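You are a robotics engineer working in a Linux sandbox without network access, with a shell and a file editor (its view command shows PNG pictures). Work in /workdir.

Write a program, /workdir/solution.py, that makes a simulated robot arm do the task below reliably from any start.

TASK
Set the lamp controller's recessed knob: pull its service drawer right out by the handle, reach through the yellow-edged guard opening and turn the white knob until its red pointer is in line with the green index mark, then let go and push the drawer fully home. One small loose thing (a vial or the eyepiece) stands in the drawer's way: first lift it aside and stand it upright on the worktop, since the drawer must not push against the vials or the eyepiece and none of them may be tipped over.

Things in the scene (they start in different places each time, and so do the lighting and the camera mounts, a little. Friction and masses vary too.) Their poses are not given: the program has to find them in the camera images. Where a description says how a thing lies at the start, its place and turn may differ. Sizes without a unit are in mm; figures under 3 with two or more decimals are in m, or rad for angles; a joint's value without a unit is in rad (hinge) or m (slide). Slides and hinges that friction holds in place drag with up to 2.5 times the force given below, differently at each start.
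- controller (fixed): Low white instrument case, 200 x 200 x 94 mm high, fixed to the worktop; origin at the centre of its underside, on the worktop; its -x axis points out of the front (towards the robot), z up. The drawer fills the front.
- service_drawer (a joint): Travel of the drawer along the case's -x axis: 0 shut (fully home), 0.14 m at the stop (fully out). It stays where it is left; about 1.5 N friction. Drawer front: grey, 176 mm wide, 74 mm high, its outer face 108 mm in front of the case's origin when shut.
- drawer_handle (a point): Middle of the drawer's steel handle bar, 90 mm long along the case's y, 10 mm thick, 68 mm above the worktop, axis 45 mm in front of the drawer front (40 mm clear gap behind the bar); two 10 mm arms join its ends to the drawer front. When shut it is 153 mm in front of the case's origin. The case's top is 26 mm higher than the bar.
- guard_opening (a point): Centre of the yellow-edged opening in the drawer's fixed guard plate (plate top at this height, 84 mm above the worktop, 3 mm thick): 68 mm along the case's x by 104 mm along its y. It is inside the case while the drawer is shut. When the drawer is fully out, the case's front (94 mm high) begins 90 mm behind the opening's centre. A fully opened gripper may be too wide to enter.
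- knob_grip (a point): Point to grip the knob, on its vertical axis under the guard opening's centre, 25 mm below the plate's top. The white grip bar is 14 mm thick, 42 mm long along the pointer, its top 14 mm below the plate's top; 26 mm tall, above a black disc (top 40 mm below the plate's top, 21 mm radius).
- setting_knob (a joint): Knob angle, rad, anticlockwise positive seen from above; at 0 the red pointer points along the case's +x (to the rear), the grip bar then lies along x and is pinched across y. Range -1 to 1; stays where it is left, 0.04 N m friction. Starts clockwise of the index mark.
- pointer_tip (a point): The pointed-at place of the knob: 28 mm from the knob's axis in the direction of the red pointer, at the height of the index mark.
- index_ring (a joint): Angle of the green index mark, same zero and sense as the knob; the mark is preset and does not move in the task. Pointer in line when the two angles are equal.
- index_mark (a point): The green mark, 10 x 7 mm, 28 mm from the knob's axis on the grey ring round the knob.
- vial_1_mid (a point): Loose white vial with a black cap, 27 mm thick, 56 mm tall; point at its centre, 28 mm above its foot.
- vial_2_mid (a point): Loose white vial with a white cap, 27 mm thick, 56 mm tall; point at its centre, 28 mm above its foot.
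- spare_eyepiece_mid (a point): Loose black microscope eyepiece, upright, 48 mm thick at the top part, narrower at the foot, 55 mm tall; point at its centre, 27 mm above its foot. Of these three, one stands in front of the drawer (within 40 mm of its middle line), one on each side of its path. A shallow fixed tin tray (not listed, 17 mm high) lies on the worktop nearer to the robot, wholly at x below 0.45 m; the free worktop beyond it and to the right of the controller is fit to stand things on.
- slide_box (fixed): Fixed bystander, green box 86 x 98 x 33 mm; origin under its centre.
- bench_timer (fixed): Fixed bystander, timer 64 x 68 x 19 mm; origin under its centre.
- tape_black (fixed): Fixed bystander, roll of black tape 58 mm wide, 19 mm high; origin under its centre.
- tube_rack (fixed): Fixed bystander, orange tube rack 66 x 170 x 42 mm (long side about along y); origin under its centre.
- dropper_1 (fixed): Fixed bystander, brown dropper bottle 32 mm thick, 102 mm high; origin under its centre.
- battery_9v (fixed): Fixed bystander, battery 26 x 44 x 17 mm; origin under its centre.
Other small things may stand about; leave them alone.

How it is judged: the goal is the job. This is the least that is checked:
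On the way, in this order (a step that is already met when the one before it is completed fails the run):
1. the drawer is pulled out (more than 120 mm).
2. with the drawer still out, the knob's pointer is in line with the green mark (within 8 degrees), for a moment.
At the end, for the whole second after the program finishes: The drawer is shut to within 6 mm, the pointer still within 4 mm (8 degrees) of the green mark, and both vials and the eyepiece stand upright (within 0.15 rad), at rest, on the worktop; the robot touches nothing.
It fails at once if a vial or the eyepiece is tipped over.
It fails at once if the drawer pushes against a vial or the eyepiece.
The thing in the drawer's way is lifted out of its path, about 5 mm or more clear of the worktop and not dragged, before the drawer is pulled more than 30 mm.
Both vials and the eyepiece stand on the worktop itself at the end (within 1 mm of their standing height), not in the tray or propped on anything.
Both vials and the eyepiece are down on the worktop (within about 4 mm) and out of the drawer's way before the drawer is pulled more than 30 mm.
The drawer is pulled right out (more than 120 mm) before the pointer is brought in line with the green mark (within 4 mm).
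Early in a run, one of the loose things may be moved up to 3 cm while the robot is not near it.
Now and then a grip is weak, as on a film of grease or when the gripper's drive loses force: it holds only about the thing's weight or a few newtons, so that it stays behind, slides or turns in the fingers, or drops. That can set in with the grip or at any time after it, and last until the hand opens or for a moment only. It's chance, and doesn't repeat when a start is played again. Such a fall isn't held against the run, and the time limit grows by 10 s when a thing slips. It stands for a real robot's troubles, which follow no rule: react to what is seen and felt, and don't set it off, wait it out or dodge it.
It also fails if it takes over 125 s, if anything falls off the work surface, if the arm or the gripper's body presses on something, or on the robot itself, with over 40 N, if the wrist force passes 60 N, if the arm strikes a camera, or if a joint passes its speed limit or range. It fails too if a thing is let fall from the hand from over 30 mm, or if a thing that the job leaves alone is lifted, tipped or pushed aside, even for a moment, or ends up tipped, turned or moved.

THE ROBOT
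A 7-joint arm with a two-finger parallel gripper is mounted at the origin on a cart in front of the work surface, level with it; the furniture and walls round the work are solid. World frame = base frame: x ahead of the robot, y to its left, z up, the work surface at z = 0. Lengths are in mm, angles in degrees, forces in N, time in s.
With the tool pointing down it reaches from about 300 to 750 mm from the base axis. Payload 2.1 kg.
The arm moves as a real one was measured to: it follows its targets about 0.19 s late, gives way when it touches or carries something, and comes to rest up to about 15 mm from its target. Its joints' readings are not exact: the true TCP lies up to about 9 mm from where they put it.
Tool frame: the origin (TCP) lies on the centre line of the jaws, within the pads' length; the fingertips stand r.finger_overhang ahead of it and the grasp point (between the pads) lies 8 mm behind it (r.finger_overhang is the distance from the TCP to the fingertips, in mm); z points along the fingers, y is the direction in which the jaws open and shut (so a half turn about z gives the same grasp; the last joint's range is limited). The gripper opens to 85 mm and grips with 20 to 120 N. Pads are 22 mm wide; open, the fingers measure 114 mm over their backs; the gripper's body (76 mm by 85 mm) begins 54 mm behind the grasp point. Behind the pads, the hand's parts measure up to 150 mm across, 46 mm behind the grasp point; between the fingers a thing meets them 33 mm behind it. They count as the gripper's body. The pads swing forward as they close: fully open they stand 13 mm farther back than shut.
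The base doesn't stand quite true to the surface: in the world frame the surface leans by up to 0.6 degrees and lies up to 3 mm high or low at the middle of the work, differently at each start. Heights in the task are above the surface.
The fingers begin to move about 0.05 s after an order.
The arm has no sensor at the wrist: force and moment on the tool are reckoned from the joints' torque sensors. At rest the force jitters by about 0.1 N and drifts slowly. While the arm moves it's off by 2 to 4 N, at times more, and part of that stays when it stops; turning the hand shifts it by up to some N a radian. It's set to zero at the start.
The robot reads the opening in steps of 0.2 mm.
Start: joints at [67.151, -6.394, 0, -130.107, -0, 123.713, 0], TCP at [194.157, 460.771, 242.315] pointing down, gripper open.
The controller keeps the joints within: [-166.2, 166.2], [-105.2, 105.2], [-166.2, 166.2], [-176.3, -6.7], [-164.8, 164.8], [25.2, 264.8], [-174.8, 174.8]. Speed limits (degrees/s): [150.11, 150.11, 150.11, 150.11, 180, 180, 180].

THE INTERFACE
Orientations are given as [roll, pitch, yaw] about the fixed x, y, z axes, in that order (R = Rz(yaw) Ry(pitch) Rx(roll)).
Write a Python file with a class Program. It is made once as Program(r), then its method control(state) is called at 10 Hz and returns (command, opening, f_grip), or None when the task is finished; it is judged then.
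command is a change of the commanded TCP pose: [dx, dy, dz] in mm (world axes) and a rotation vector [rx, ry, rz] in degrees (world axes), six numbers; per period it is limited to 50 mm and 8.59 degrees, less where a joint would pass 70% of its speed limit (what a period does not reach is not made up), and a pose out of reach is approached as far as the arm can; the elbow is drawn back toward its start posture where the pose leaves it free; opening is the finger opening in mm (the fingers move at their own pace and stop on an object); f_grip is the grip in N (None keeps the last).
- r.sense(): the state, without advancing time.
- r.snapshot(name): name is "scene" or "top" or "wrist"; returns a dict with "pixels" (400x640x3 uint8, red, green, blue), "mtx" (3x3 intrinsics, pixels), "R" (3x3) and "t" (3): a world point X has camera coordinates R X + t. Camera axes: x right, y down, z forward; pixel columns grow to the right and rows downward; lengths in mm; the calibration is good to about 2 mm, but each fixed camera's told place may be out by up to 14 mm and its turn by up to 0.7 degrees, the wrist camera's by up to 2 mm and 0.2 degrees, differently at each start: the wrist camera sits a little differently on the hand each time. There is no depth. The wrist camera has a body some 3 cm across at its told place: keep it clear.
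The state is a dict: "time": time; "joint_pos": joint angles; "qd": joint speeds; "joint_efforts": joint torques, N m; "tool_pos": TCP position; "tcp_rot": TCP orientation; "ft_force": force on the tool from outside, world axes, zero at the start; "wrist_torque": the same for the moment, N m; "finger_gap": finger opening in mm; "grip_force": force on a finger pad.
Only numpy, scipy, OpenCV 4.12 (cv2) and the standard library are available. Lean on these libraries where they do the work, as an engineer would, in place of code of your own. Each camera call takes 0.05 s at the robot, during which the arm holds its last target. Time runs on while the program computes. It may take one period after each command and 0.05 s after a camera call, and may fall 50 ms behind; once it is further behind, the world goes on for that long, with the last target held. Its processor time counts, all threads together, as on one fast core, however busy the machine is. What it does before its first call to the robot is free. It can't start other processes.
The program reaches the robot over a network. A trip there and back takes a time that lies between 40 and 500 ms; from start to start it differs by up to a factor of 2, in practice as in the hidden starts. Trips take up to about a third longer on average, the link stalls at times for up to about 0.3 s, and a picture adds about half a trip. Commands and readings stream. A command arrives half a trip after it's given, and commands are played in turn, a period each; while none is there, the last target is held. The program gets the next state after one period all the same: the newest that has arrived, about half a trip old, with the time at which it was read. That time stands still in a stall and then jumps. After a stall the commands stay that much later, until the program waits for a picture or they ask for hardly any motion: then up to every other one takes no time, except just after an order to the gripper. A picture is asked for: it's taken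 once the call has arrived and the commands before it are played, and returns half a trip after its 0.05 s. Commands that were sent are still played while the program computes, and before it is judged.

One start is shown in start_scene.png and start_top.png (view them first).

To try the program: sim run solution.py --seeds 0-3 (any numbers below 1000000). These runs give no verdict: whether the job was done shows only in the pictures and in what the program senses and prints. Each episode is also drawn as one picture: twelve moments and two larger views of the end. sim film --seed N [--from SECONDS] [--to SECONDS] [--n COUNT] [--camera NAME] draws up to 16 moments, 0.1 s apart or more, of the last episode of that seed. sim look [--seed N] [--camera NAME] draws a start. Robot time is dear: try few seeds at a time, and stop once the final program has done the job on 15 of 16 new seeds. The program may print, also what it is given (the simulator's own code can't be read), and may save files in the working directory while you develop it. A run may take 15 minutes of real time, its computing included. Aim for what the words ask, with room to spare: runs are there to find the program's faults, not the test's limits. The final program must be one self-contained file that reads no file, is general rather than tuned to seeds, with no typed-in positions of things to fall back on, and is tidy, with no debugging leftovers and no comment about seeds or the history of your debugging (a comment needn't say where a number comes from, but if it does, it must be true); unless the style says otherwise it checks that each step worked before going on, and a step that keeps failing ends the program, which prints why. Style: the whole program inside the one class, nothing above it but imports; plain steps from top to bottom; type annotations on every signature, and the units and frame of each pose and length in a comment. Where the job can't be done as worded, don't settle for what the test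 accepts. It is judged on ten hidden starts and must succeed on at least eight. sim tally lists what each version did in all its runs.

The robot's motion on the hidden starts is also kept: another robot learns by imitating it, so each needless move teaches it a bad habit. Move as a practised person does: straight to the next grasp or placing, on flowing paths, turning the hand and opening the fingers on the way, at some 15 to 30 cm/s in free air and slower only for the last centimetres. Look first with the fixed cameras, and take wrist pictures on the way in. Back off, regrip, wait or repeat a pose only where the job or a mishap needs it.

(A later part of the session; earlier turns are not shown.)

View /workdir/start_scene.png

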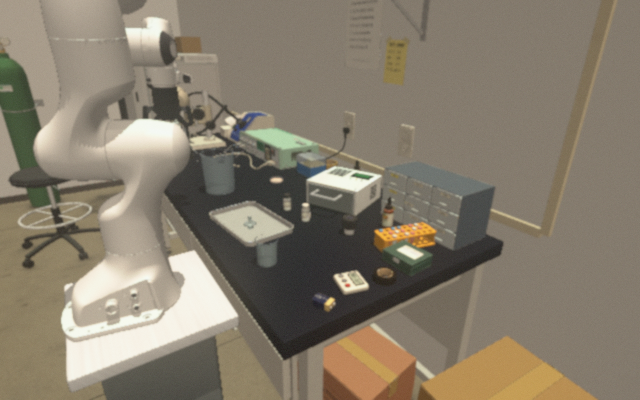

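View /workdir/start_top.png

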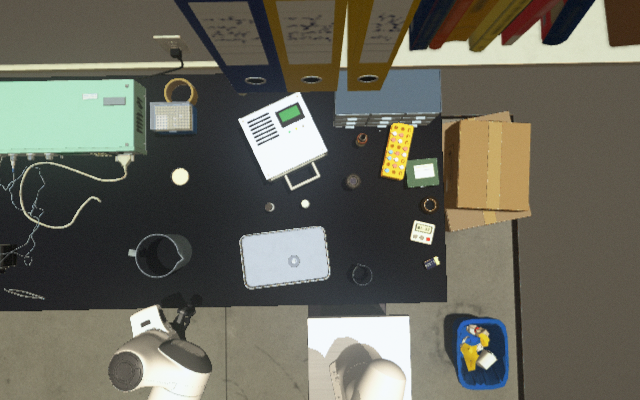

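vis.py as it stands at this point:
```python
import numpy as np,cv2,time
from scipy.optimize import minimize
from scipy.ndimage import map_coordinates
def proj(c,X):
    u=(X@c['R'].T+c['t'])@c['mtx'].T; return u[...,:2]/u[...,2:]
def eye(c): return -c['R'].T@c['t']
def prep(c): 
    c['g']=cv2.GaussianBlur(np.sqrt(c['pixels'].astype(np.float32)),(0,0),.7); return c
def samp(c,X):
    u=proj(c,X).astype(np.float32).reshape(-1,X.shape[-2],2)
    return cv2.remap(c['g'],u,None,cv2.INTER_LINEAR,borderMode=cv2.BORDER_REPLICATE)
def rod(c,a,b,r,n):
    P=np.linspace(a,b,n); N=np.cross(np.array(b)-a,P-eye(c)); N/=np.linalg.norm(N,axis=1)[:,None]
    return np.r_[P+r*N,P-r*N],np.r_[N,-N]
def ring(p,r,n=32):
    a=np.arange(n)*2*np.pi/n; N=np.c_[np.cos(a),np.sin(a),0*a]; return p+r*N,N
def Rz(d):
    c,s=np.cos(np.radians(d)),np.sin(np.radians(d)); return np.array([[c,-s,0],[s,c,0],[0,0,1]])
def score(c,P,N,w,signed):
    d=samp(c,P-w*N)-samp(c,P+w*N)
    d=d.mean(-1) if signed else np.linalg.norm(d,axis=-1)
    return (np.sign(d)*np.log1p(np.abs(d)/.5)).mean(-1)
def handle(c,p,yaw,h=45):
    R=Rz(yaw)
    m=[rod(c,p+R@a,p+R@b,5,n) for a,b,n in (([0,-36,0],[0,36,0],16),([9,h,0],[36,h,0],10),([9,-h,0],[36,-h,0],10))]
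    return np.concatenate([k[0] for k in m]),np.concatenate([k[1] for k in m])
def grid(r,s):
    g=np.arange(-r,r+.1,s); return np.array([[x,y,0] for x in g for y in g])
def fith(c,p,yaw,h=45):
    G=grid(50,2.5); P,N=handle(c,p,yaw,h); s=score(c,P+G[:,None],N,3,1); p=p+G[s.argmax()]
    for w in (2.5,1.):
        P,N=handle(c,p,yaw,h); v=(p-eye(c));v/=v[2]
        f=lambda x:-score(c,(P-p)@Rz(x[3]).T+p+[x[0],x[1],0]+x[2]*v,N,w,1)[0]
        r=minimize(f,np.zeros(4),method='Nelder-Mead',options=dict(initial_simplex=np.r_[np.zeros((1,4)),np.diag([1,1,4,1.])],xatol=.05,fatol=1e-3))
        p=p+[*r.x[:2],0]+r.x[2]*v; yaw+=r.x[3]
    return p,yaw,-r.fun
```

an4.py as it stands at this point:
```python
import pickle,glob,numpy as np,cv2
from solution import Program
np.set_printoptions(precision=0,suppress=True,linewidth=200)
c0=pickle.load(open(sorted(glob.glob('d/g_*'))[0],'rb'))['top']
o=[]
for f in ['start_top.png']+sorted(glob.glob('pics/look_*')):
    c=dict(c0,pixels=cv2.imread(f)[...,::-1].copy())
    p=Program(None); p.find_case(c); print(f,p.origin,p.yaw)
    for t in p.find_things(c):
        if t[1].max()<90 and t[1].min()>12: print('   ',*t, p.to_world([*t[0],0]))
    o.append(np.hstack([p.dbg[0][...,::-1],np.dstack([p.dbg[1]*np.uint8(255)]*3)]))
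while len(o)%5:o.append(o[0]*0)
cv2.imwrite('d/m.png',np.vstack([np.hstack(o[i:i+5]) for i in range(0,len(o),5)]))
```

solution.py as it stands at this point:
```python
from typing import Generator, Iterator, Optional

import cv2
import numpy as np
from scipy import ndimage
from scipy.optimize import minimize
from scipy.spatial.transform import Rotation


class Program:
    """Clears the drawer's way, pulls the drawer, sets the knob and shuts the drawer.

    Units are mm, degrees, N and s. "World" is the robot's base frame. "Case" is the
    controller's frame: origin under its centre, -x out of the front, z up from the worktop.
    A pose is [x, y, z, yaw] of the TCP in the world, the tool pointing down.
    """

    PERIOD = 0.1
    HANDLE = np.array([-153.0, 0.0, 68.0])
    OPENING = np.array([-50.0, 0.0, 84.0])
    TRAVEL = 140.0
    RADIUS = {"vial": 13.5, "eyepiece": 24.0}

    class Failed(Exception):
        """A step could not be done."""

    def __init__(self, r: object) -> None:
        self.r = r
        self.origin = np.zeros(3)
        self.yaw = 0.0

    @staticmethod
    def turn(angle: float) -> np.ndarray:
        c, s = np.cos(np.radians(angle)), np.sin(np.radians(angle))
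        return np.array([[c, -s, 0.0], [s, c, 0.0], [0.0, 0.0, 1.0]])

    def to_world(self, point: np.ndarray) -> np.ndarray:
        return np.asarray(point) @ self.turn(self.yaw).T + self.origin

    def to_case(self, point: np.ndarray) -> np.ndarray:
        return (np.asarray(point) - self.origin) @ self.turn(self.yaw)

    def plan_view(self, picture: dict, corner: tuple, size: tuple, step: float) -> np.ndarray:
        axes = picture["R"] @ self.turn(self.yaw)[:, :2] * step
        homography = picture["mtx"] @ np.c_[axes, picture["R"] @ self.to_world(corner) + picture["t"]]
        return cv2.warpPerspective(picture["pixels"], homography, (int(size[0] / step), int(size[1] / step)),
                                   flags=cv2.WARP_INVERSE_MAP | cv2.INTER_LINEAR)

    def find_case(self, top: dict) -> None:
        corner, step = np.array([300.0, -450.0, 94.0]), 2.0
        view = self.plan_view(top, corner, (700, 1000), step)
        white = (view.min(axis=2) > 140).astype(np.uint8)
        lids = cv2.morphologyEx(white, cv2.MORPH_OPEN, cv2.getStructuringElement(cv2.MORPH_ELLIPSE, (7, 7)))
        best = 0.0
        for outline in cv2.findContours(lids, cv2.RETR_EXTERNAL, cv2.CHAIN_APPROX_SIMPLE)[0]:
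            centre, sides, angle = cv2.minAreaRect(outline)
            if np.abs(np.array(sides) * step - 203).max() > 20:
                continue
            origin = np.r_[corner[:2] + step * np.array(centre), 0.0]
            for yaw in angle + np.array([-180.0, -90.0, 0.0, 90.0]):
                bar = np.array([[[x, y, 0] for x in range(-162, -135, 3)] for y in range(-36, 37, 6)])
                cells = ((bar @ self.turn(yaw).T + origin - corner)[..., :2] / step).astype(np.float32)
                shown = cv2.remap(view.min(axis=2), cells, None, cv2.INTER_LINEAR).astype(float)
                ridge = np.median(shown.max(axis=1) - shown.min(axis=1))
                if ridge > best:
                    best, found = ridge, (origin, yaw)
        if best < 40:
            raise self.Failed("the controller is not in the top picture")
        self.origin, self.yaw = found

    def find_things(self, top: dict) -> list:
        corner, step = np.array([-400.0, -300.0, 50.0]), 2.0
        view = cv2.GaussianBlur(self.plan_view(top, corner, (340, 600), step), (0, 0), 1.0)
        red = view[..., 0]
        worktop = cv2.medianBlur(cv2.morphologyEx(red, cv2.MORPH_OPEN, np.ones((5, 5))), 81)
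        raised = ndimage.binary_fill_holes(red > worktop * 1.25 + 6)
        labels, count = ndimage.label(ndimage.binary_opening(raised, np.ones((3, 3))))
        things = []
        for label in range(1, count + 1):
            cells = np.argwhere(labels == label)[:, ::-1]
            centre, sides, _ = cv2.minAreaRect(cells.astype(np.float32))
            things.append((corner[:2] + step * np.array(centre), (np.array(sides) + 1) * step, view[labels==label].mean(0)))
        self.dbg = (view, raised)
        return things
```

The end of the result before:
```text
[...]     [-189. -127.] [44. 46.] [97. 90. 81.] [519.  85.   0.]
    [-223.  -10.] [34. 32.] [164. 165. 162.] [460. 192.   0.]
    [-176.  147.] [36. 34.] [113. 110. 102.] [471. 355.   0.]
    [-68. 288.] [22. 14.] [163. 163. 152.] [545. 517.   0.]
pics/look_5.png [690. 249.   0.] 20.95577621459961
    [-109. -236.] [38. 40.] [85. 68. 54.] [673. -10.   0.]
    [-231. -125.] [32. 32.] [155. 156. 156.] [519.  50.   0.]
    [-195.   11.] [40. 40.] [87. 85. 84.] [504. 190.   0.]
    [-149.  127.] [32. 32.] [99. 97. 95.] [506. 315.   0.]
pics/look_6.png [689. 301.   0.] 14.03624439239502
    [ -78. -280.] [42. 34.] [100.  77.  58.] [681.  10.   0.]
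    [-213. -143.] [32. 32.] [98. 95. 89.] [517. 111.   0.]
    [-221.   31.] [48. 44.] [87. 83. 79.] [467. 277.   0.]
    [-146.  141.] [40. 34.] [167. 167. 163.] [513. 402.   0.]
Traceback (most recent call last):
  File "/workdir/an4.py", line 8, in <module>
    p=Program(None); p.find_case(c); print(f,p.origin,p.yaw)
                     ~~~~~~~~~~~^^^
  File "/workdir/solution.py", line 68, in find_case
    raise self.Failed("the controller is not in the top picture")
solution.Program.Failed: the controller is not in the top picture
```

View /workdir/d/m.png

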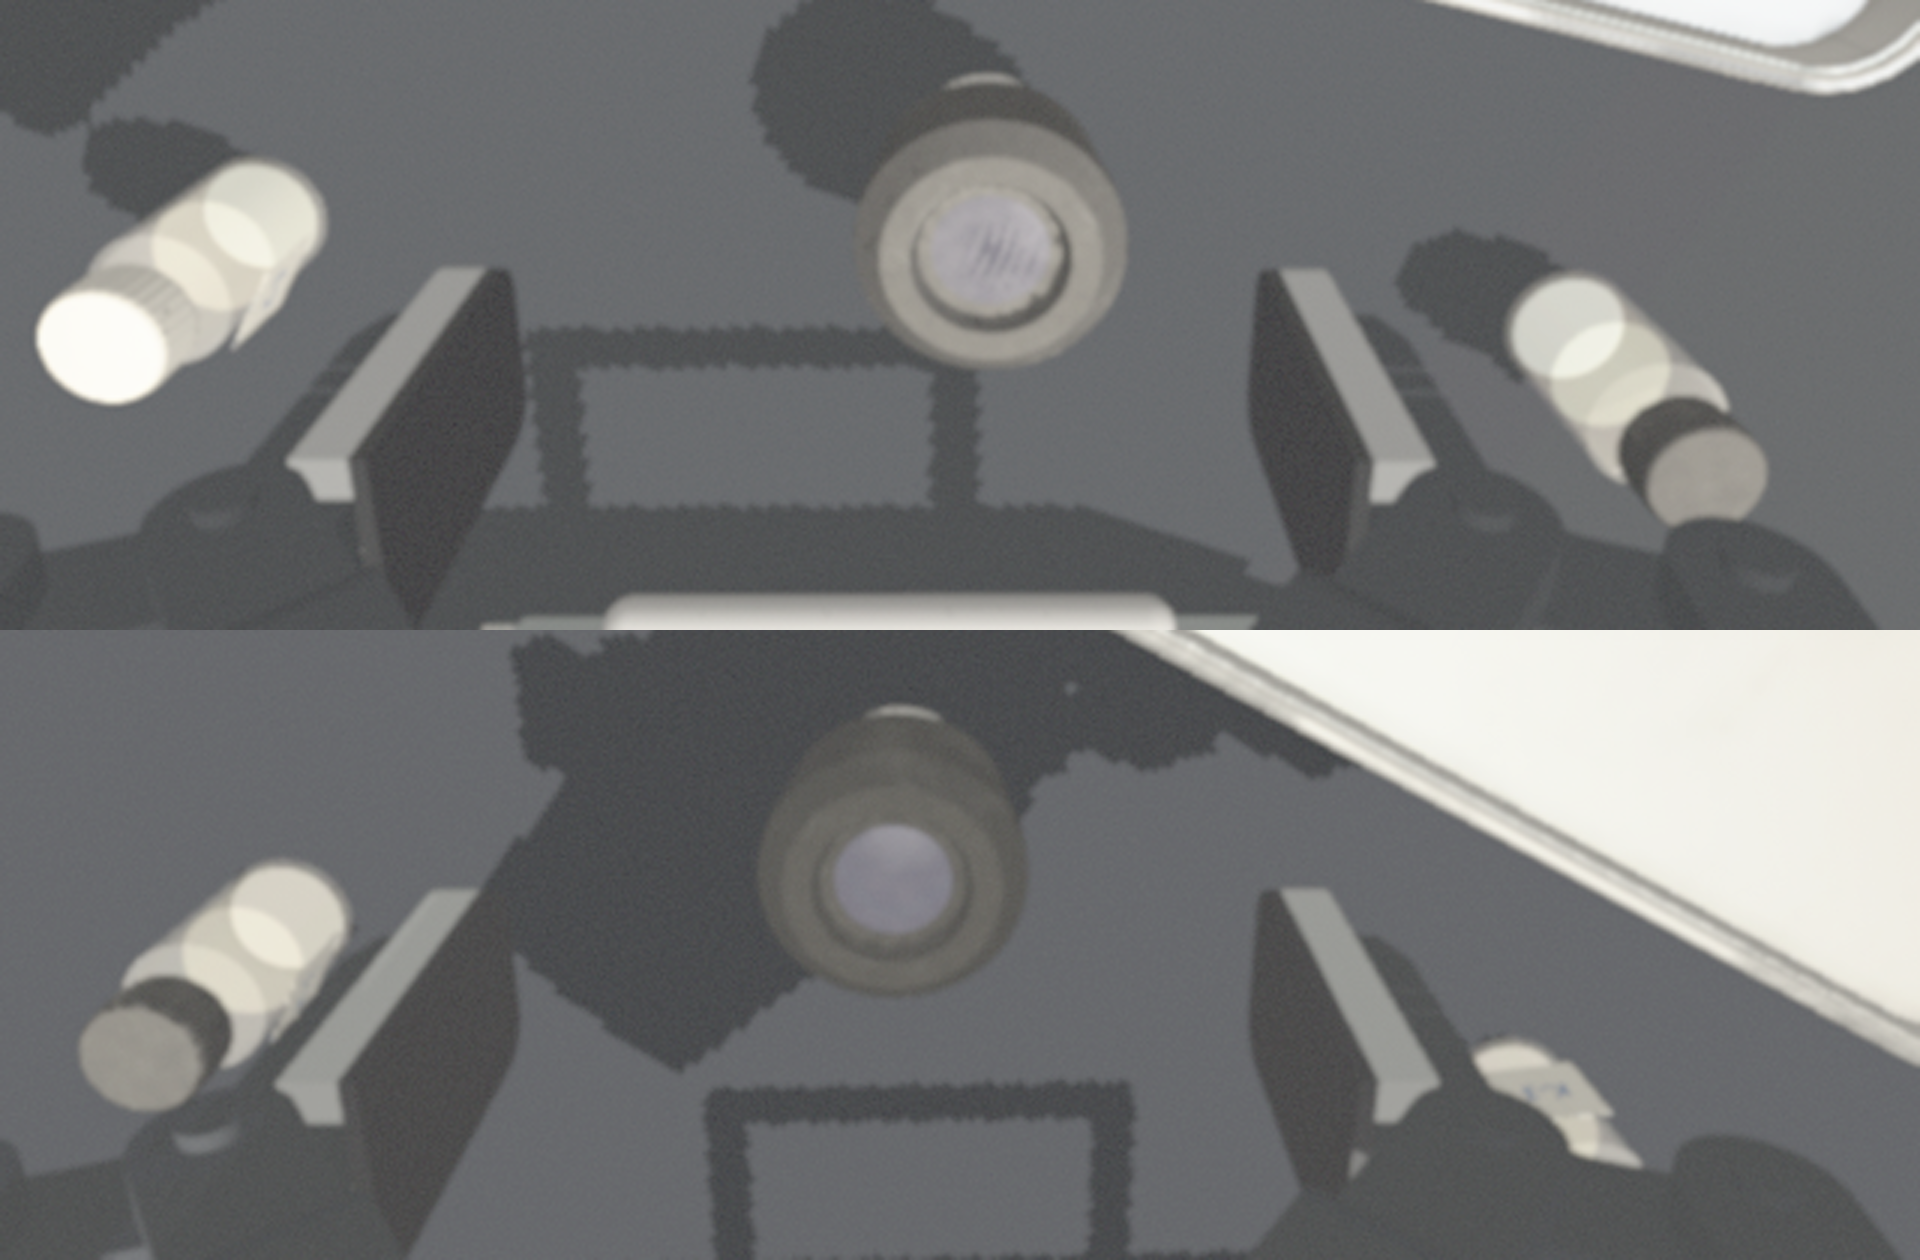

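```bash
cd /workdir; cat > solution.py <<'E'
from typing import Any, Generator, Optional

import cv2
import numpy as np
from scipy import ndimage
from scipy.optimize import minimize
from scipy.spatial.transform import Rotation


class Program:
    """Clears the drawer's way, pulls the drawer, sets the knob and shuts the drawer.

    Units are mm, degrees, N and s. "World" is the robot's base frame. "Case" is the
    controller's frame: origin under its centre, -x out of the front, z up from the worktop.
    A pose is [x, y, z, yaw] of the TCP with the tool pointing down, in the world frame.
    The steps are generators that yield one command per control period.
    """

    PERIOD = 0.1  # s
    TRIES = 4
    FAST, NEAR, SLOW = 260.0, 150.0, 70.0  # TCP speeds, mm/s
    TURN_RATE = 85.0  # degrees/s

    HANDLE = np.array([-153.0, 0.0, 68.0])  # middle of the bar with the drawer shut, case frame, mm
    OPENING = np.array([-50.0, 0.0, 84.0])  # centre of the guard opening, likewise
    TRAVEL = 140.0  # of the drawer, mm
    HALF_WIDTH = 88.0  # of the drawer front, mm
    RADIUS = {"vial": 13.5, "eyepiece": 24.0}  # mm
    GRIP_HEIGHT = {"vial": 26.0, "eyepiece": 36.0}  # TCP above the thing's foot, mm
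    MAP_CORNER = np.array([-440.0, -360.0])  # of the worktop map, case frame, mm
    MAP_SIZE, MAP_STEP = (400.0, 720.0), 2.0  # mm, and mm per cell

    class Failed(Exception):
        """A step could not be done."""

    def __init__(self, r: Any) -> None:
        self.r = r
        self.state = r.sense()
        self.origin = np.zeros(3)  # of the case, world frame, mm
        self.yaw = 0.0  # of the case, world frame, degrees
        self.travel = 0.0  # how far the drawer is out, mm
        self.things: list[dict] = []  # each has a "kind" and a "foot" (case frame, mm)
        self.clutter = np.zeros((0, 0), bool)  # worktop map of all but the loose things
        self.goal = self.measured()  # pose the hand should have now
        self.sent = self.goal.copy()  # pose commanded so far
        self.bias = np.zeros(4)  # added to the goal against the arm's sag and friction
        self.trail = [self.goal] * 9  # the latest goals, oldest first
        self.gap, self.grip = 85.0, 30.0  # ordered opening, mm, and grip, N
        self.steps = self.job()

    def control(self, state: dict) -> Optional[tuple]:
        self.state = state
        try:
            return next(self.steps, None)
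        except self.Failed as reason:
            print(f"Stopped: {reason}")
            return None

    # ---------------------------------------------------------------- the job

    def job(self) -> Generator:
        self.survey()
        yield from self.look_in_front()
        yield from self.clear_the_way()
        yield from self.pull_drawer()
        yield from self.set_knob()
        yield from self.shut_drawer()

    def survey(self) -> None:
        """Finds the case, the loose things and the free worktop in the top picture."""
        top = self.picture("top")
        self.find_case(top)
        self.things, self.clutter = self.map_worktop(top)
        if not any(self.in_the_way(thing) for thing in self.things):
            raise self.Failed("the thing in the drawer's way is not in the top picture")

    def look_in_front(self) -> Generator:
        """Comes in above the drawer's front and measures the handle and the things from there."""
        self.gap = 85.0
        for height in (205.0, 230.0, 180.0):  # TCP above the worktop, mm
            yield from self.move((self.pose([-190, 0, height], 0), self.FAST))
            wrist = self.picture("wrist")
            if self.locate_handle(wrist, reach=50.0, whole=True):
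                for thing in self.things:
                    self.locate_thing(wrist, thing, reach=38.0)
                return
        raise self.Failed("the handle is not in the wrist picture")

    def clear_the_way(self) -> Generator:
        for _ in range(self.TRIES + 2):
            blocking = [thing for thing in self.things if self.in_the_way(thing)]
            if not blocking:
                return
            thing = min(blocking, key=lambda each: abs(each["foot"][1]))
            if (yield from self.pick(thing)):
                yield from self.put_aside(thing)
        raise self.Failed("the drawer's way could not be cleared")

    def pick(self, thing: dict) -> Generator:
        """Grips the thing from above and lifts it a little; returns whether it came along."""
        width, height = 2 * self.RADIUS[thing["kind"]], self.GRIP_HEIGHT[thing["kind"]]  # mm
        self.gap, self.grip = min(width + 32, 85.0), 30.0
        above = self.pose(thing["foot"] + [0, 0, 88], 0)
        yield from self.move(*self.rise(88), (above, self.NEAR))
        if not self.locate_thing(self.picture("wrist"), thing, reach=36.0):
            print(f"The {thing['kind']} is not where it was; looking again.")
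            yield from self.look_in_front()
            return False
        yield from self.enter(self.pose(thing["foot"] + [0, 0, 76], 0), 76 - height)
        if (yield from self.close_on(width)):
            yield from self.move((self.goal + [0, 0, 22, 0], self.SLOW))
            if (yield from self.foot_height(thing)) > 12:
                return True
            yield from self.move((self.goal - [0, 0, 22, 0], self.SLOW))
        print(f"The {thing['kind']} did not come along; gripping again.")
        yield from self.release(min(width + 32, 85.0))
        return False

    def put_aside(self, thing: dict) -> Generator:
        """Carries the thing to a free place and stands it there."""
        width = 2 * self.RADIUS[thing["kind"]]  # mm
        route, lift = self.plan_route(thing)
        low = self.to_case(self.goal[:3])[2]  # TCP above the worktop, mm
        turns = np.linspace(0, -40, len(route) + 1)[1:]  # towards the handle grip, degrees
        legs = [(self.pose([*point, low + lift], turn), 180.0) for point, turn in zip(route, turns)]
        if lift:
            legs = self.rise(low + lift) + legs + [(self.pose([*route[-1], low], turns[-1]), self.NEAR)]
        yield from self.move(*legs)
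        foot = yield from self.foot_height(thing)
        if self.state["finger_gap"] < width - 8:
            print(f"The {thing['kind']} slipped out on the way; looking for it.")
            raise self.Failed("lost")
        yield from self.set_down(foot)
        thing["foot"] = np.r_[self.to_case(self.measured()[:3])[:2], 0.0]
        yield from self.release(min(width + 26, 85.0))
        self.picture("top")

    def pull_drawer(self) -> Generator:
        for _ in range(self.TRIES):
            bar = self.HANDLE - [self.travel, 0, 0]
            yield from self.move(*self.rise(95), (self.pose(bar + [0, 0, 75], -90), self.FAST), gap=34.0)
            if not self.locate_handle(self.picture("wrist"), reach=16.0, whole=False):
                continue
            bar = self.HANDLE - [self.travel, 0, 0]
            yield from self.enter(self.pose(bar + [0, 0, 28], -90), 28)
            self.grip = 50.0
            if (yield from self.close_on(10.0)):
                out = self.pose(self.HANDLE - [self.TRAVEL + 2, 0, 0], -90)
                yield from self.move((out + self.pose([20,0,0],0)-self.pose([0,0,0],0), self.NEAR), (out, 50.0), track=False)
                yield from self.hold(10, track=False)
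                self.travel = self.HANDLE[0] - self.to_case(self.measured()[:3])[0]
            yield from self.release(34.0)
            if self.travel > 130:
                return
        raise self.Failed("the drawer did not come out")

    def set_knob(self) -> Generator:
        axis = self.OPENING - [self.travel, 0, 0]
        yield from self.move(*self.rise(115), (self.pose(axis + [0, 0, 66], -25), self.FAST))
        self.picture("wrist")
        yield from self.move((self.pose(axis + [0, 0, 30], -25), self.FAST))
        self.picture("wrist")
        yield from self.move((self.pose(axis + [20, 0, 66], 25), self.FAST))
        self.picture("wrist")

    def shut_drawer(self) -> Generator:
        bar = self.HANDLE - [self.travel, 0, 0]
        yield from self.move((self.pose(bar + [-32, 0, 50], 0), self.FAST), (self.pose(bar + [-32, 0, 0], 0), self.NEAR), gap=0.0)
        yield from self.move((self.pose(self.HANDLE - [36, 0, 0], 0), self.NEAR), (self.pose(self.HANDLE - [10, 0, 0], 0), 40), track=False)
        yield from self.hold(10, track=False)
        yield from self.move((self.pose(self.HANDLE - [30, 0, 0], 0), self.NEAR), (self.pose(self.HANDLE + [-30, 0, 80], 0), self.NEAR), gap=60)
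        self.picture("wrist")

    # ---------------------------------------------------------------- planning

    def in_the_way(self, thing: dict) -> bool:
        x, y, _ = thing["foot"]
        radius = self.RADIUS[thing["kind"]]
        return abs(y) < self.HALF_WIDTH + radius + 5 and x > self.HANDLE[0] - self.TRAVEL - 50 - radius

    def plan_route(self, thing: dict) -> tuple[list, float]:
        """Returns the corners of a route to a free place (case frame, mm) and the extra lift it needs, mm."""
        radius, start = self.RADIUS[thing["kind"]], thing["foot"][:2]
        cells = np.moveaxis(np.indices(self.clutter.shape)[::-1], 0, -1) * self.MAP_STEP + self.MAP_CORNER
        room = ndimage.distance_transform_edt(~self.clutter) * self.MAP_STEP
        for other in self.things:
            if other is not thing:
                apart = np.linalg.norm(cells - other["foot"][:2], axis=-1) - self.RADIUS[other["kind"]]
                room = np.minimum(room, apart - 5)

        def tightest(a: np.ndarray, b: np.ndarray) -> np.ndarray:
            line = a[..., None, :] + np.linspace(0, 1, 24)[:, None] * (b - a)[..., None, :]
            index = np.rint((line - self.MAP_CORNER) / self.MAP_STEP).astype(int)
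            clear = room[index[..., 1], index[..., 0]]
            return np.where(np.linalg.norm(line - start, axis=-1) < 20, np.inf, clear).min(axis=-1)

        points, clear = cells[::5, ::5].reshape(-1, 2), room[::5, ::5].ravel()
        world = self.to_world(np.c_[points, 0 * clear])
        fit = ((np.abs(points[:, 1]) > self.HALF_WIDTH + radius + 25) & (clear > radius + 32)
               & (world[:, 0] > 400) & (np.hypot(world[:, 0], world[:, 1]) < 660))
        if not fit.any():
            raise self.Failed("there is no free place on the worktop")
        spots = points[fit]
        penalty = 5 * np.maximum(450 - world[fit, 0], 0) + 150 * (spots[:, 1] > 0) - 2 * np.minimum(clear[fit] - radius, 50)
        direct = np.linalg.norm(spots - start, axis=1) + penalty
        order = np.argsort(direct)[:240:2]
        spots, penalty, direct = spots[order], penalty[order], direct[order]
        bends = np.r_[[start], points[(clear > radius + 20) & (np.linalg.norm(points - start, axis=1) < 170)]]
        bends = bends[tightest(start, bends) > radius + 20][::2]
        cost = np.linalg.norm(bends - start, axis=1)[:, None] + np.linalg.norm(spots - bends[:, None], axis=2) + penalty
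        cost[1:] += 10
        cost[tightest(bends[:, None], spots[None]) < radius + 20] = np.inf
        bend, spot = np.unravel_index(cost.argmin(), cost.shape)
        if cost[bend, spot] > direct[0] + 300:
            return [spots[0]], 55.0
        return ([bends[bend], spots[spot]] if bend else [spots[spot]]), 0.0

    # ---------------------------------------------------------------- motion

    def measured(self) -> np.ndarray:
        """The pose as the arm reads it."""
        return np.r_[self.state["tool_pos"], self.state["tcp_rot"][2]]

    def pose(self, point: Any, turn: float) -> np.ndarray:
        """The pose for a TCP point (case frame, mm) and a yaw relative to the case, degrees."""
        return np.r_[self.to_world(point), self.yaw + turn]

    def rise(self, height: float) -> list:
        """The leg, if one is needed, that takes the TCP straight up to this height above the worktop, mm."""
        short = height - self.to_case(self.goal[:3])[2]
        return [(self.goal + [0, 0, short, 0], self.FAST)] if short > 1 else []

    def step(self, goal: np.ndarray, track: bool) -> tuple:
        """The command for one period. With track, the bias learns from how far the arm is off its trail."""
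        self.goal = goal
        self.trail = self.trail[1:] + [goal]
        passed = np.array(self.trail[:5])  # the goals that the late reading may belong to
        if track and np.linalg.norm(passed[-1] - passed[0]) < 70:
            fine = ndimage.zoom(passed, (8, 1), order=1)
            errors = fine - self.measured()
            error = errors[np.linalg.norm(errors, axis=1).argmin()]
            self.bias = np.clip(self.bias + 0.15 * np.clip(error, -6, 6), -15, 15)
        change = goal + self.bias - self.sent
        self.sent = self.sent + change
        return np.r_[change[:3], 0.0, 0.0, change[3]], self.gap, self.grip

    def hold(self, periods: int, track: bool = True) -> Generator:
        for _ in range(periods):
            yield self.step(self.goal, track)

    def move(self, *legs: tuple, track: bool = True, gap: Optional[float] = None) -> Generator:
        """Follows legs of (pose, speed in mm/s) with rounded corners; the fingers go to gap, mm, after the first."""
        poses, times = [self.goal], [0.0]
        for pose, speed in legs:
            change = pose - poses[-1]
            times.append(times[-1] + max(np.linalg.norm(change[:3]) / speed, abs(change[3]) / self.TURN_RATE, 0.01))
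            poses.append(pose)
        clock = np.arange(-2, np.ceil(times[-1] / self.PERIOD) + 4) * self.PERIOD
        kernel = np.array([1, 2, 2, 1]) / 6
        path = np.array([np.convolve(np.interp(clock, times, axis), kernel, "valid") for axis in np.transpose(poses)]).T
        for count, goal in enumerate(path):
            if gap is not None and (len(legs) == 1 or count * self.PERIOD > times[1] + 0.2):
                self.gap = gap
            yield self.step(goal, track)

    def enter(self, above: np.ndarray, depth: float) -> Generator:
        """Passes through the pose above and goes straight down by depth, mm."""
        yield from self.move((above, self.NEAR), (above - [0, 0, depth, 0], self.SLOW))
        for _ in range(15):
            if np.linalg.norm((self.measured() - self.goal)[:2]) < 2.0:
                break
            yield from self.hold(1)

    def close_on(self, width: float) -> Generator:
        """Closes the fingers; returns whether they stopped on something of this width, mm."""
        self.gap = 0.0
        start, gaps = self.state["finger_gap"], []
        for _ in range(25):
            yield from self.hold(1, track=False)
            gaps.append(self.state["finger_gap"])
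            if gaps[-1] < start - 3 and (self.state["grip_force"] > 12 or np.ptp(gaps[-5:]) < 0.5):
                break
        return abs(gaps[-1] - width) < 5

    def release(self, gap: float) -> Generator:
        """Opens the fingers to gap, mm."""
        self.gap = gap
        yield from self.hold(3, track=False)

    def set_down(self, foot: float) -> Generator:
        """Lowers a held thing, whose foot is this far above the worktop, mm, until it stands."""
        down = np.r_[self.goal[:2], self.goal[2] - foot - 3, self.goal[3]]
        yield from self.move((down, 45.0), track=False)
        yield from self.hold(8, track=False)

    # ---------------------------------------------------------------- frames and pictures

    @staticmethod
    def turn(angle: float) -> np.ndarray:
        return Rotation.from_euler("z", angle, degrees=True).as_matrix()

    def to_world(self, point: Any) -> np.ndarray:
        return np.asarray(point, float) @ self.turn(self.yaw).T + self.origin

    def to_case(self, point: Any) -> np.ndarray:
        return (np.asarray(point, float) - self.origin) @ self.turn(self.yaw)

    def picture(self, name: str) -> dict:
        """A snapshot, with the camera's place "eye" (world frame, mm) and "tones" that lift the shadows."""
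        shot = dict(self.r.snapshot(name))
        shot["eye"] = -shot["R"].T @ shot["t"]
        shot["tones"] = cv2.GaussianBlur(np.sqrt(shot["pixels"].astype(np.float32)), (0, 0), 0.7)
        self.trail = self.trail[3:] + [self.goal] * 3
        self.state = self.r.sense()
        return shot

    def plan_view(self, shot: dict, corner: Any, size: tuple, step: float) -> np.ndarray:
        """The level plane through corner (case frame, mm) at step mm per cell; columns along x, rows along y."""
        axes = shot["R"] @ self.turn(self.yaw)[:, :2] * step
        homography = shot["mtx"] @ np.c_[axes, shot["R"] @ self.to_world(corner) + shot["t"]]
        return cv2.warpPerspective(shot["pixels"], homography, (int(size[0] / step), int(size[1] / step)),
                                   flags=cv2.WARP_INVERSE_MAP | cv2.INTER_LINEAR)

    def find_case(self, top: dict) -> None:
        """Matches the white lid and the handle, on the dark worktop, over places and yaws."""
        corner, step = np.array([300.0, -450.0, 94.0]), 3.0  # world frame, mm; mm per cell
        view = np.minimum(self.plan_view(top, corner, (750, 1150), step).min(axis=2), 180).astype(np.float32)
        cells = np.dstack([*np.meshgrid(*[np.arange(-56, 57) * step] * 2), np.zeros((113, 113))])

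        def match(yaw: float) -> tuple:
            x, y, _ = np.moveaxis(cells @ self.turn(yaw), -1, 0)
            y = np.abs(y)
            lid = (np.abs(x) < 101) & (y < 101)
            handle = (x < 0) & (x > -157) & (y < 49) & ((x < -147) | (y > 39))
            rim = (x < 125) & (x > -168) & (y < 125)
            model = (lid | handle).astype(np.float32)
            model = cv2.GaussianBlur(np.where(rim, model - model[rim].mean(), 0).astype(np.float32), (0, 0), 0.7)
            _, score, _, place = cv2.minMaxLoc(cv2.matchTemplate(view, model, cv2.TM_CCORR))
            return score / model[model > 0].sum(), yaw, place

        rough = max(match(yaw) for yaw in np.arange(-60.0, 61.0, 8.0))[1]
        contrast, yaw, place = max(match(yaw) for yaw in rough + np.arange(-5.0, 5.1, 1.0))
        self.dbg = contrast
        if contrast < 70:
            raise self.Failed("the controller is not in the top picture")
        self.origin, self.yaw = np.r_[corner[:2] + step * (np.array(place) + 56), 0.0], yaw

    def map_worktop(self, top: dict) -> tuple[list, np.ndarray]:
        """Returns the loose things near the drawer and a map of all else that stands on the dark worktop."""
        view = self.plan_view(top, [*self.MAP_CORNER, 45.0], self.MAP_SIZE, self.MAP_STEP)
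        view = cv2.GaussianBlur(view, (0, 0), 1.0)
        red = view[..., 0]
        worktop = cv2.medianBlur(cv2.erode(red, np.ones((15, 15))), 81)
        raised = ndimage.binary_opening(red > worktop * 1.25 + 9, np.ones((2, 2)))
        raised = ndimage.binary_fill_holes(raised | (view.max(axis=2) > 100))
        labels, _ = ndimage.label(raised)
        things = []
        for label, box in enumerate(ndimage.find_objects(labels), 1):
            cells = np.argwhere(labels[box] == label)[:, ::-1] + [box[1].start, box[0].start]
            centre, sides, _ = cv2.minAreaRect(cells.astype(np.float32))
            x, y = self.MAP_CORNER + self.MAP_STEP * np.array(centre)
            narrow, wide = np.sort(sides) * self.MAP_STEP + self.MAP_STEP
            if 22 < narrow and wide < 60 and -290 < x < -105 and abs(y) < 185:
                things.append({"kind": "vial", "foot": np.array([x, y, 0.0]), "size": narrow,
                               "area": (view[labels == label, 0].max())})
                raised[labels == label] = False
        for thing in things:
            if thing["size"] >= max(38, max(each["size"] for each in things)):
                thing["kind"] = "eyepiece"
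        return things, raised

    # ---------------------------------------------------------------- outlines in wrist pictures
    # An outline is an array of rows [point (world frame, mm), outward normal, sign]; the sign is 1 where
    # the inside is the brighter side, and 0 where it may be either.

    @staticmethod
    def ring(centre: np.ndarray, radius: float, sign: float) -> np.ndarray:
        angles = np.linspace(0, 2 * np.pi, 24, endpoint=False)
        normals = np.c_[np.cos(angles), np.sin(angles), 0 * angles]
        return np.c_[centre + radius * normals, normals, sign + 0 * angles]

    @staticmethod
    def rod(shot: dict, a: np.ndarray, b: np.ndarray, radius: float, count: int) -> np.ndarray:
        """Both flanks of a bright cylinder from a to b, as the camera sees them."""
        axis = np.linspace(a, b, count)
        normals = np.cross(b - a, axis - shot["eye"])
        normals /= np.linalg.norm(normals, axis=1, keepdims=True)
        return np.concatenate([np.c_[axis + radius * side, side, np.ones(count)] for side in (normals, -normals)])

    def thing_outline(self, shot: dict, kind: str, foot: np.ndarray) -> np.ndarray:
        up = np.array([0.0, 0.0, 1.0])
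        if kind == "eyepiece":
            return np.r_[self.ring(foot + 54.5 * up, 11.0, 1), self.ring(foot + 55 * up, 19.5, 0),
                         self.ring(foot + 49 * up, 24.0, 0)]
        base = self.ring(foot + up, 13.2, 1)
        near = base[:, 3:6] @ (shot["eye"] - foot) * 1.0 - (shot["eye"] - foot)[2] * base[:, 5] > 0
        return np.r_[self.ring(foot + 56 * up, 11.3, 0), base[near], self.rod(shot, foot + 4 * up, foot + 36 * up, 13.5, 6)]

    @staticmethod
    def edge_score(shot: dict, outline: np.ndarray, shifts: np.ndarray, width: float) -> np.ndarray:
        """How sharp the picture is along the outline, across width mm, for each shift (world frame, mm)."""
        tones = []
        for side in (-width, width):
            points = outline[:, :3] + side * outline[:, 3:6]
            seen = (points @ shot["R"].T + shot["t"]) @ shot["mtx"].T + (shifts @ (shot["mtx"] @ shot["R"]).T)[:, None]
            pixels = (seen[..., :2] / seen[..., 2:]).astype(np.float32)
            tones.append(cv2.remap(shot["tones"], pixels, None, cv2.INTER_LINEAR, borderMode=cv2.BORDER_REPLICATE))
        drop = tones[0] - tones[1]
        contrast = np.where(outline[:, 6] > 0, drop.mean(axis=-1), np.abs(drop).mean(axis=-1))
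        return (np.sign(contrast) * np.log1p(np.abs(contrast) / 0.3)).mean(axis=-1)

    def search(self, shot: dict, outline: np.ndarray, reach: float) -> tuple[np.ndarray, float]:
        """The level shift (world frame, mm) within reach at which the outline fits best, and its score."""
        best = np.zeros(3)
        for span, step, width in ((reach, 2.0, 1.6), (2.4, 0.4, 0.9)):
            grid = np.mgrid[-span:span + 0.01:step, -span:span + 0.01:step, 0:1].reshape(3, -1).T
            shifts = best + grid[np.linalg.norm(grid, axis=1) <= span]
            scores = self.edge_score(shot, outline, shifts, width)
            best = shifts[scores.argmax()]
        return best, scores.max()

    def refine(self, shot: dict, outline: np.ndarray, centre: np.ndarray) -> tuple[np.ndarray, float, float]:
        """Fits the outline's place, range and yaw about centre; returns the shift (world, mm), turn and score."""
        ray = (centre - shot["eye"]) / (centre - shot["eye"])[2]

        def misfit(x: np.ndarray) -> float:
            turn = self.turn(x[3])
            turned = np.c_[(outline[:, :3] - centre) @ turn.T + centre, outline[:, 3:6] @ turn.T, outline[:, 6]]
            return -self.edge_score(shot, turned, np.array([[x[0], x[1], 0.0]]) + x[2] * ray, 0.9)[0]

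        simplex = np.r_[np.zeros((1, 4)), np.diag([1.0, 1.0, 5.0, 1.5])]
        fit = minimize(misfit, np.zeros(4), method="Nelder-Mead",
                       options={"initial_simplex": simplex, "xatol": 0.05, "fatol": 1e-3})
        return np.r_[fit.x[:2], 0.0] + fit.x[2] * ray, fit.x[3], -fit.fun

    def handle_outline(self, shot: dict) -> np.ndarray:
        bar = self.HANDLE - [self.travel, 0, 0]
        rods = (([0, -36, 0], [0, 36, 0], 14), ([9, 45, 0], [34, 45, 0], 8), ([9, -45, 0], [34, -45, 0], 8))
        return np.concatenate([self.rod(shot, self.to_world(bar + a), self.to_world(bar + b), 5.0, count)
                               for a, b, count in rods])

    def locate_handle(self, shot: dict, reach: float, whole: bool) -> bool:
        """Corrects the case's place from the handle; if the whole handle is in view, its height and yaw too."""
        bar = self.HANDLE - [self.travel, 0, 0]
        shift, score = self.search(shot, self.handle_outline(shot), reach)
        if score < 0.9:
            return False
        self.origin = self.origin + shift
        if whole:
            centre = self.to_world(bar)
            shift, turn, _ = self.refine(shot, self.handle_outline(shot), centre)
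            self.yaw += turn
            self.origin = centre + shift - self.turn(self.yaw) @ bar
        return True

    def locate_thing(self, shot: dict, thing: dict, reach: float) -> bool:
        """Corrects the place of a thing that stands on the worktop within reach, mm, of where it was."""
        foot = self.to_world(thing["foot"])
        shift, score = self.search(shot, self.thing_outline(shot, thing["kind"], foot), reach)
        if score < 0.9:
            return False
        thing["foot"] = self.to_case(foot + shift)
        return True

    def foot_height(self, thing: dict) -> Generator:
        """How far above the worktop the foot of the thing between the fingers is, mm."""
        yield from self.hold(1, track=False)
        shot = self.picture("wrist")
        hand = self.measured()
        if "offset" not in thing:
            pass
        foot = np.r_[hand[:2], self.origin[2]]
        across = self.turn(hand[3])[:, 1]
        shifts = np.array([[0, 0, z] + side * across for z in np.arange(-6.0, 32.0) for side in np.arange(-4.0, 4.1)])
        scores = self.edge_score(shot, self.thing_outline(shot, thing["kind"], foot + [0, 0, 12]), shifts - [0, 0, 12], 0.9)
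        self.dbg = scores.max()
        return shifts[scores.argmax(), 2]
E
cat > an4.py <<'E'
import pickle,glob,numpy as np,cv2,time
from solution import Program
np.set_printoptions(precision=0,suppress=True,linewidth=200)
d=pickle.load(open(sorted(glob.glob('d/g_*'))[0],'rb'))
class R:
    def sense(s): return d['st']
    def snapshot(s,n): return s.c
o=[]
for f in ['start_top.png']+sorted(glob.glob('pics/look_*')):
    r=R(); r.c=dict(d['top'],pixels=cv2.imread(f)[...,::-1].copy())
    p=Program(r); t0=time.process_time(); p.survey(); t1=time.process_time()
    th=[t for t in p.things if p.in_the_way(t)][0]
    route,lift=p.plan_route(th);t2=time.process_time()
    print(f,p.origin,p.yaw,int(p.dbg),[(t['kind'][0],t['foot'][:2],int(t['size'])) for t in p.things],lift,p.to_world([*route[-1],0]),'%.2f %.2f'%(t1-t0,t2-t1))
    v=p.plan_view(r.c,[*p.MAP_CORNER,45],p.MAP_SIZE,2)[...,::-1].copy(); v[p.clutter,2]=255
    pts=((np.array([th['foot'][:2]]+route)-p.MAP_CORNER)/2).astype(np.int32)
    cv2.polylines(v,[pts],False,(0,0,255) if lift else (0,255,0),1); cv2.circle(v,tuple(map(int,pts[-1])),int(p.RADIUS[th['kind']]/2),(0,255,255),1)
    o.append(v)
while len(o)%7:o.append(o[0]*0)
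cv2.imwrite('d/m.png',cv2.resize(np.vstack([np.hstack(o[i:i+7]) for i in range(0,len(o),7)]),None,fx=1.3,fy=1.3))
E
python3 an4.py
```

View /workdir/d/m.png

```text
start_top.png [690. 216.   0.] 24.0 112 [('e', array([-206., -133.]), 42), ('v', array([-207.,   28.]), 30), ('v', array([-171.,  128.]), 31)] 0.0 [469. -25.   0.] 0.12 0.05
pics/look_1.png [669. 264.   0.] 21.0 132 [('v', array([-195., -132.]), 33), ('e', array([-207.,   20.]), 46), ('v', array([-168.,  142.]), 33)] 55.0 [448.  29.   0.] 0.11 0.01
pics/look_10.png [651. 276.   0.] 15.0 132 [('v', array([-183., -144.]), 32), ('v', array([-227.,   37.]), 38), ('e', array([-137.,  150.]), 44)] 55.0 [451.  57.   0.] 0.12 0.01
pics/look_11.png [690. 249.   0.] 3.0 127 [('v', array([-224., -141.]), 33), ('v', array([-219.,  -20.]), 32), ('e', array([-137.,  151.]), 44)] 0.0 [547. 111.   0.] 0.12 0.74
pics/look_12.png [723. 222.   0.] 16.0 104 [('e', array([-225., -145.]), 41), ('v', array([-227.,   32.]), 30), ('v', array([-141.,  149.]), 36)] 0.0 [451.   9.   0.] 0.14 0.91
pics/look_13.png [675. 228.   0.] 23.0 125 [('v', array([-180., -134.]), 34), ('e', array([-213.,    6.]), 46), ('v', array([-164.,  142.]), 34)] 0.0 [472. -10.   0.] 0.11 0.54
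pics/look_14.png [663. 240.   0.] 7.0 108 [('e', array([-186., -129.]), 42), ('v', array([-215.,  -27.]), 32), ('v', array([-161.,  151.]), 32)] 55.0 [583.  69.   0.] 0.12 0.04
pics/look_15.png [678. 207.   0.] 15.0 126 [('v', array([-218., -133.]), 32), ('v', array([-209.,  -38.]), 30), ('e', array([-174.,  149.]), 45)] 0.0 [579.  36.   0.] 0.12 0.07
Traceback (most recent call last):
  File "/workdir/an4.py", line 11, in <module>
    p=Program(r); t0=time.process_time(); p.survey(); t1=time.process_time()
                                          ~~~~~~~~^^
  File "/workdir/solution.py", line 75, in survey
    raise self.Failed("the thing in the drawer's way is not in the top picture")
solution.Program.Failed: the thing in the drawer's way is not in the top picture
```

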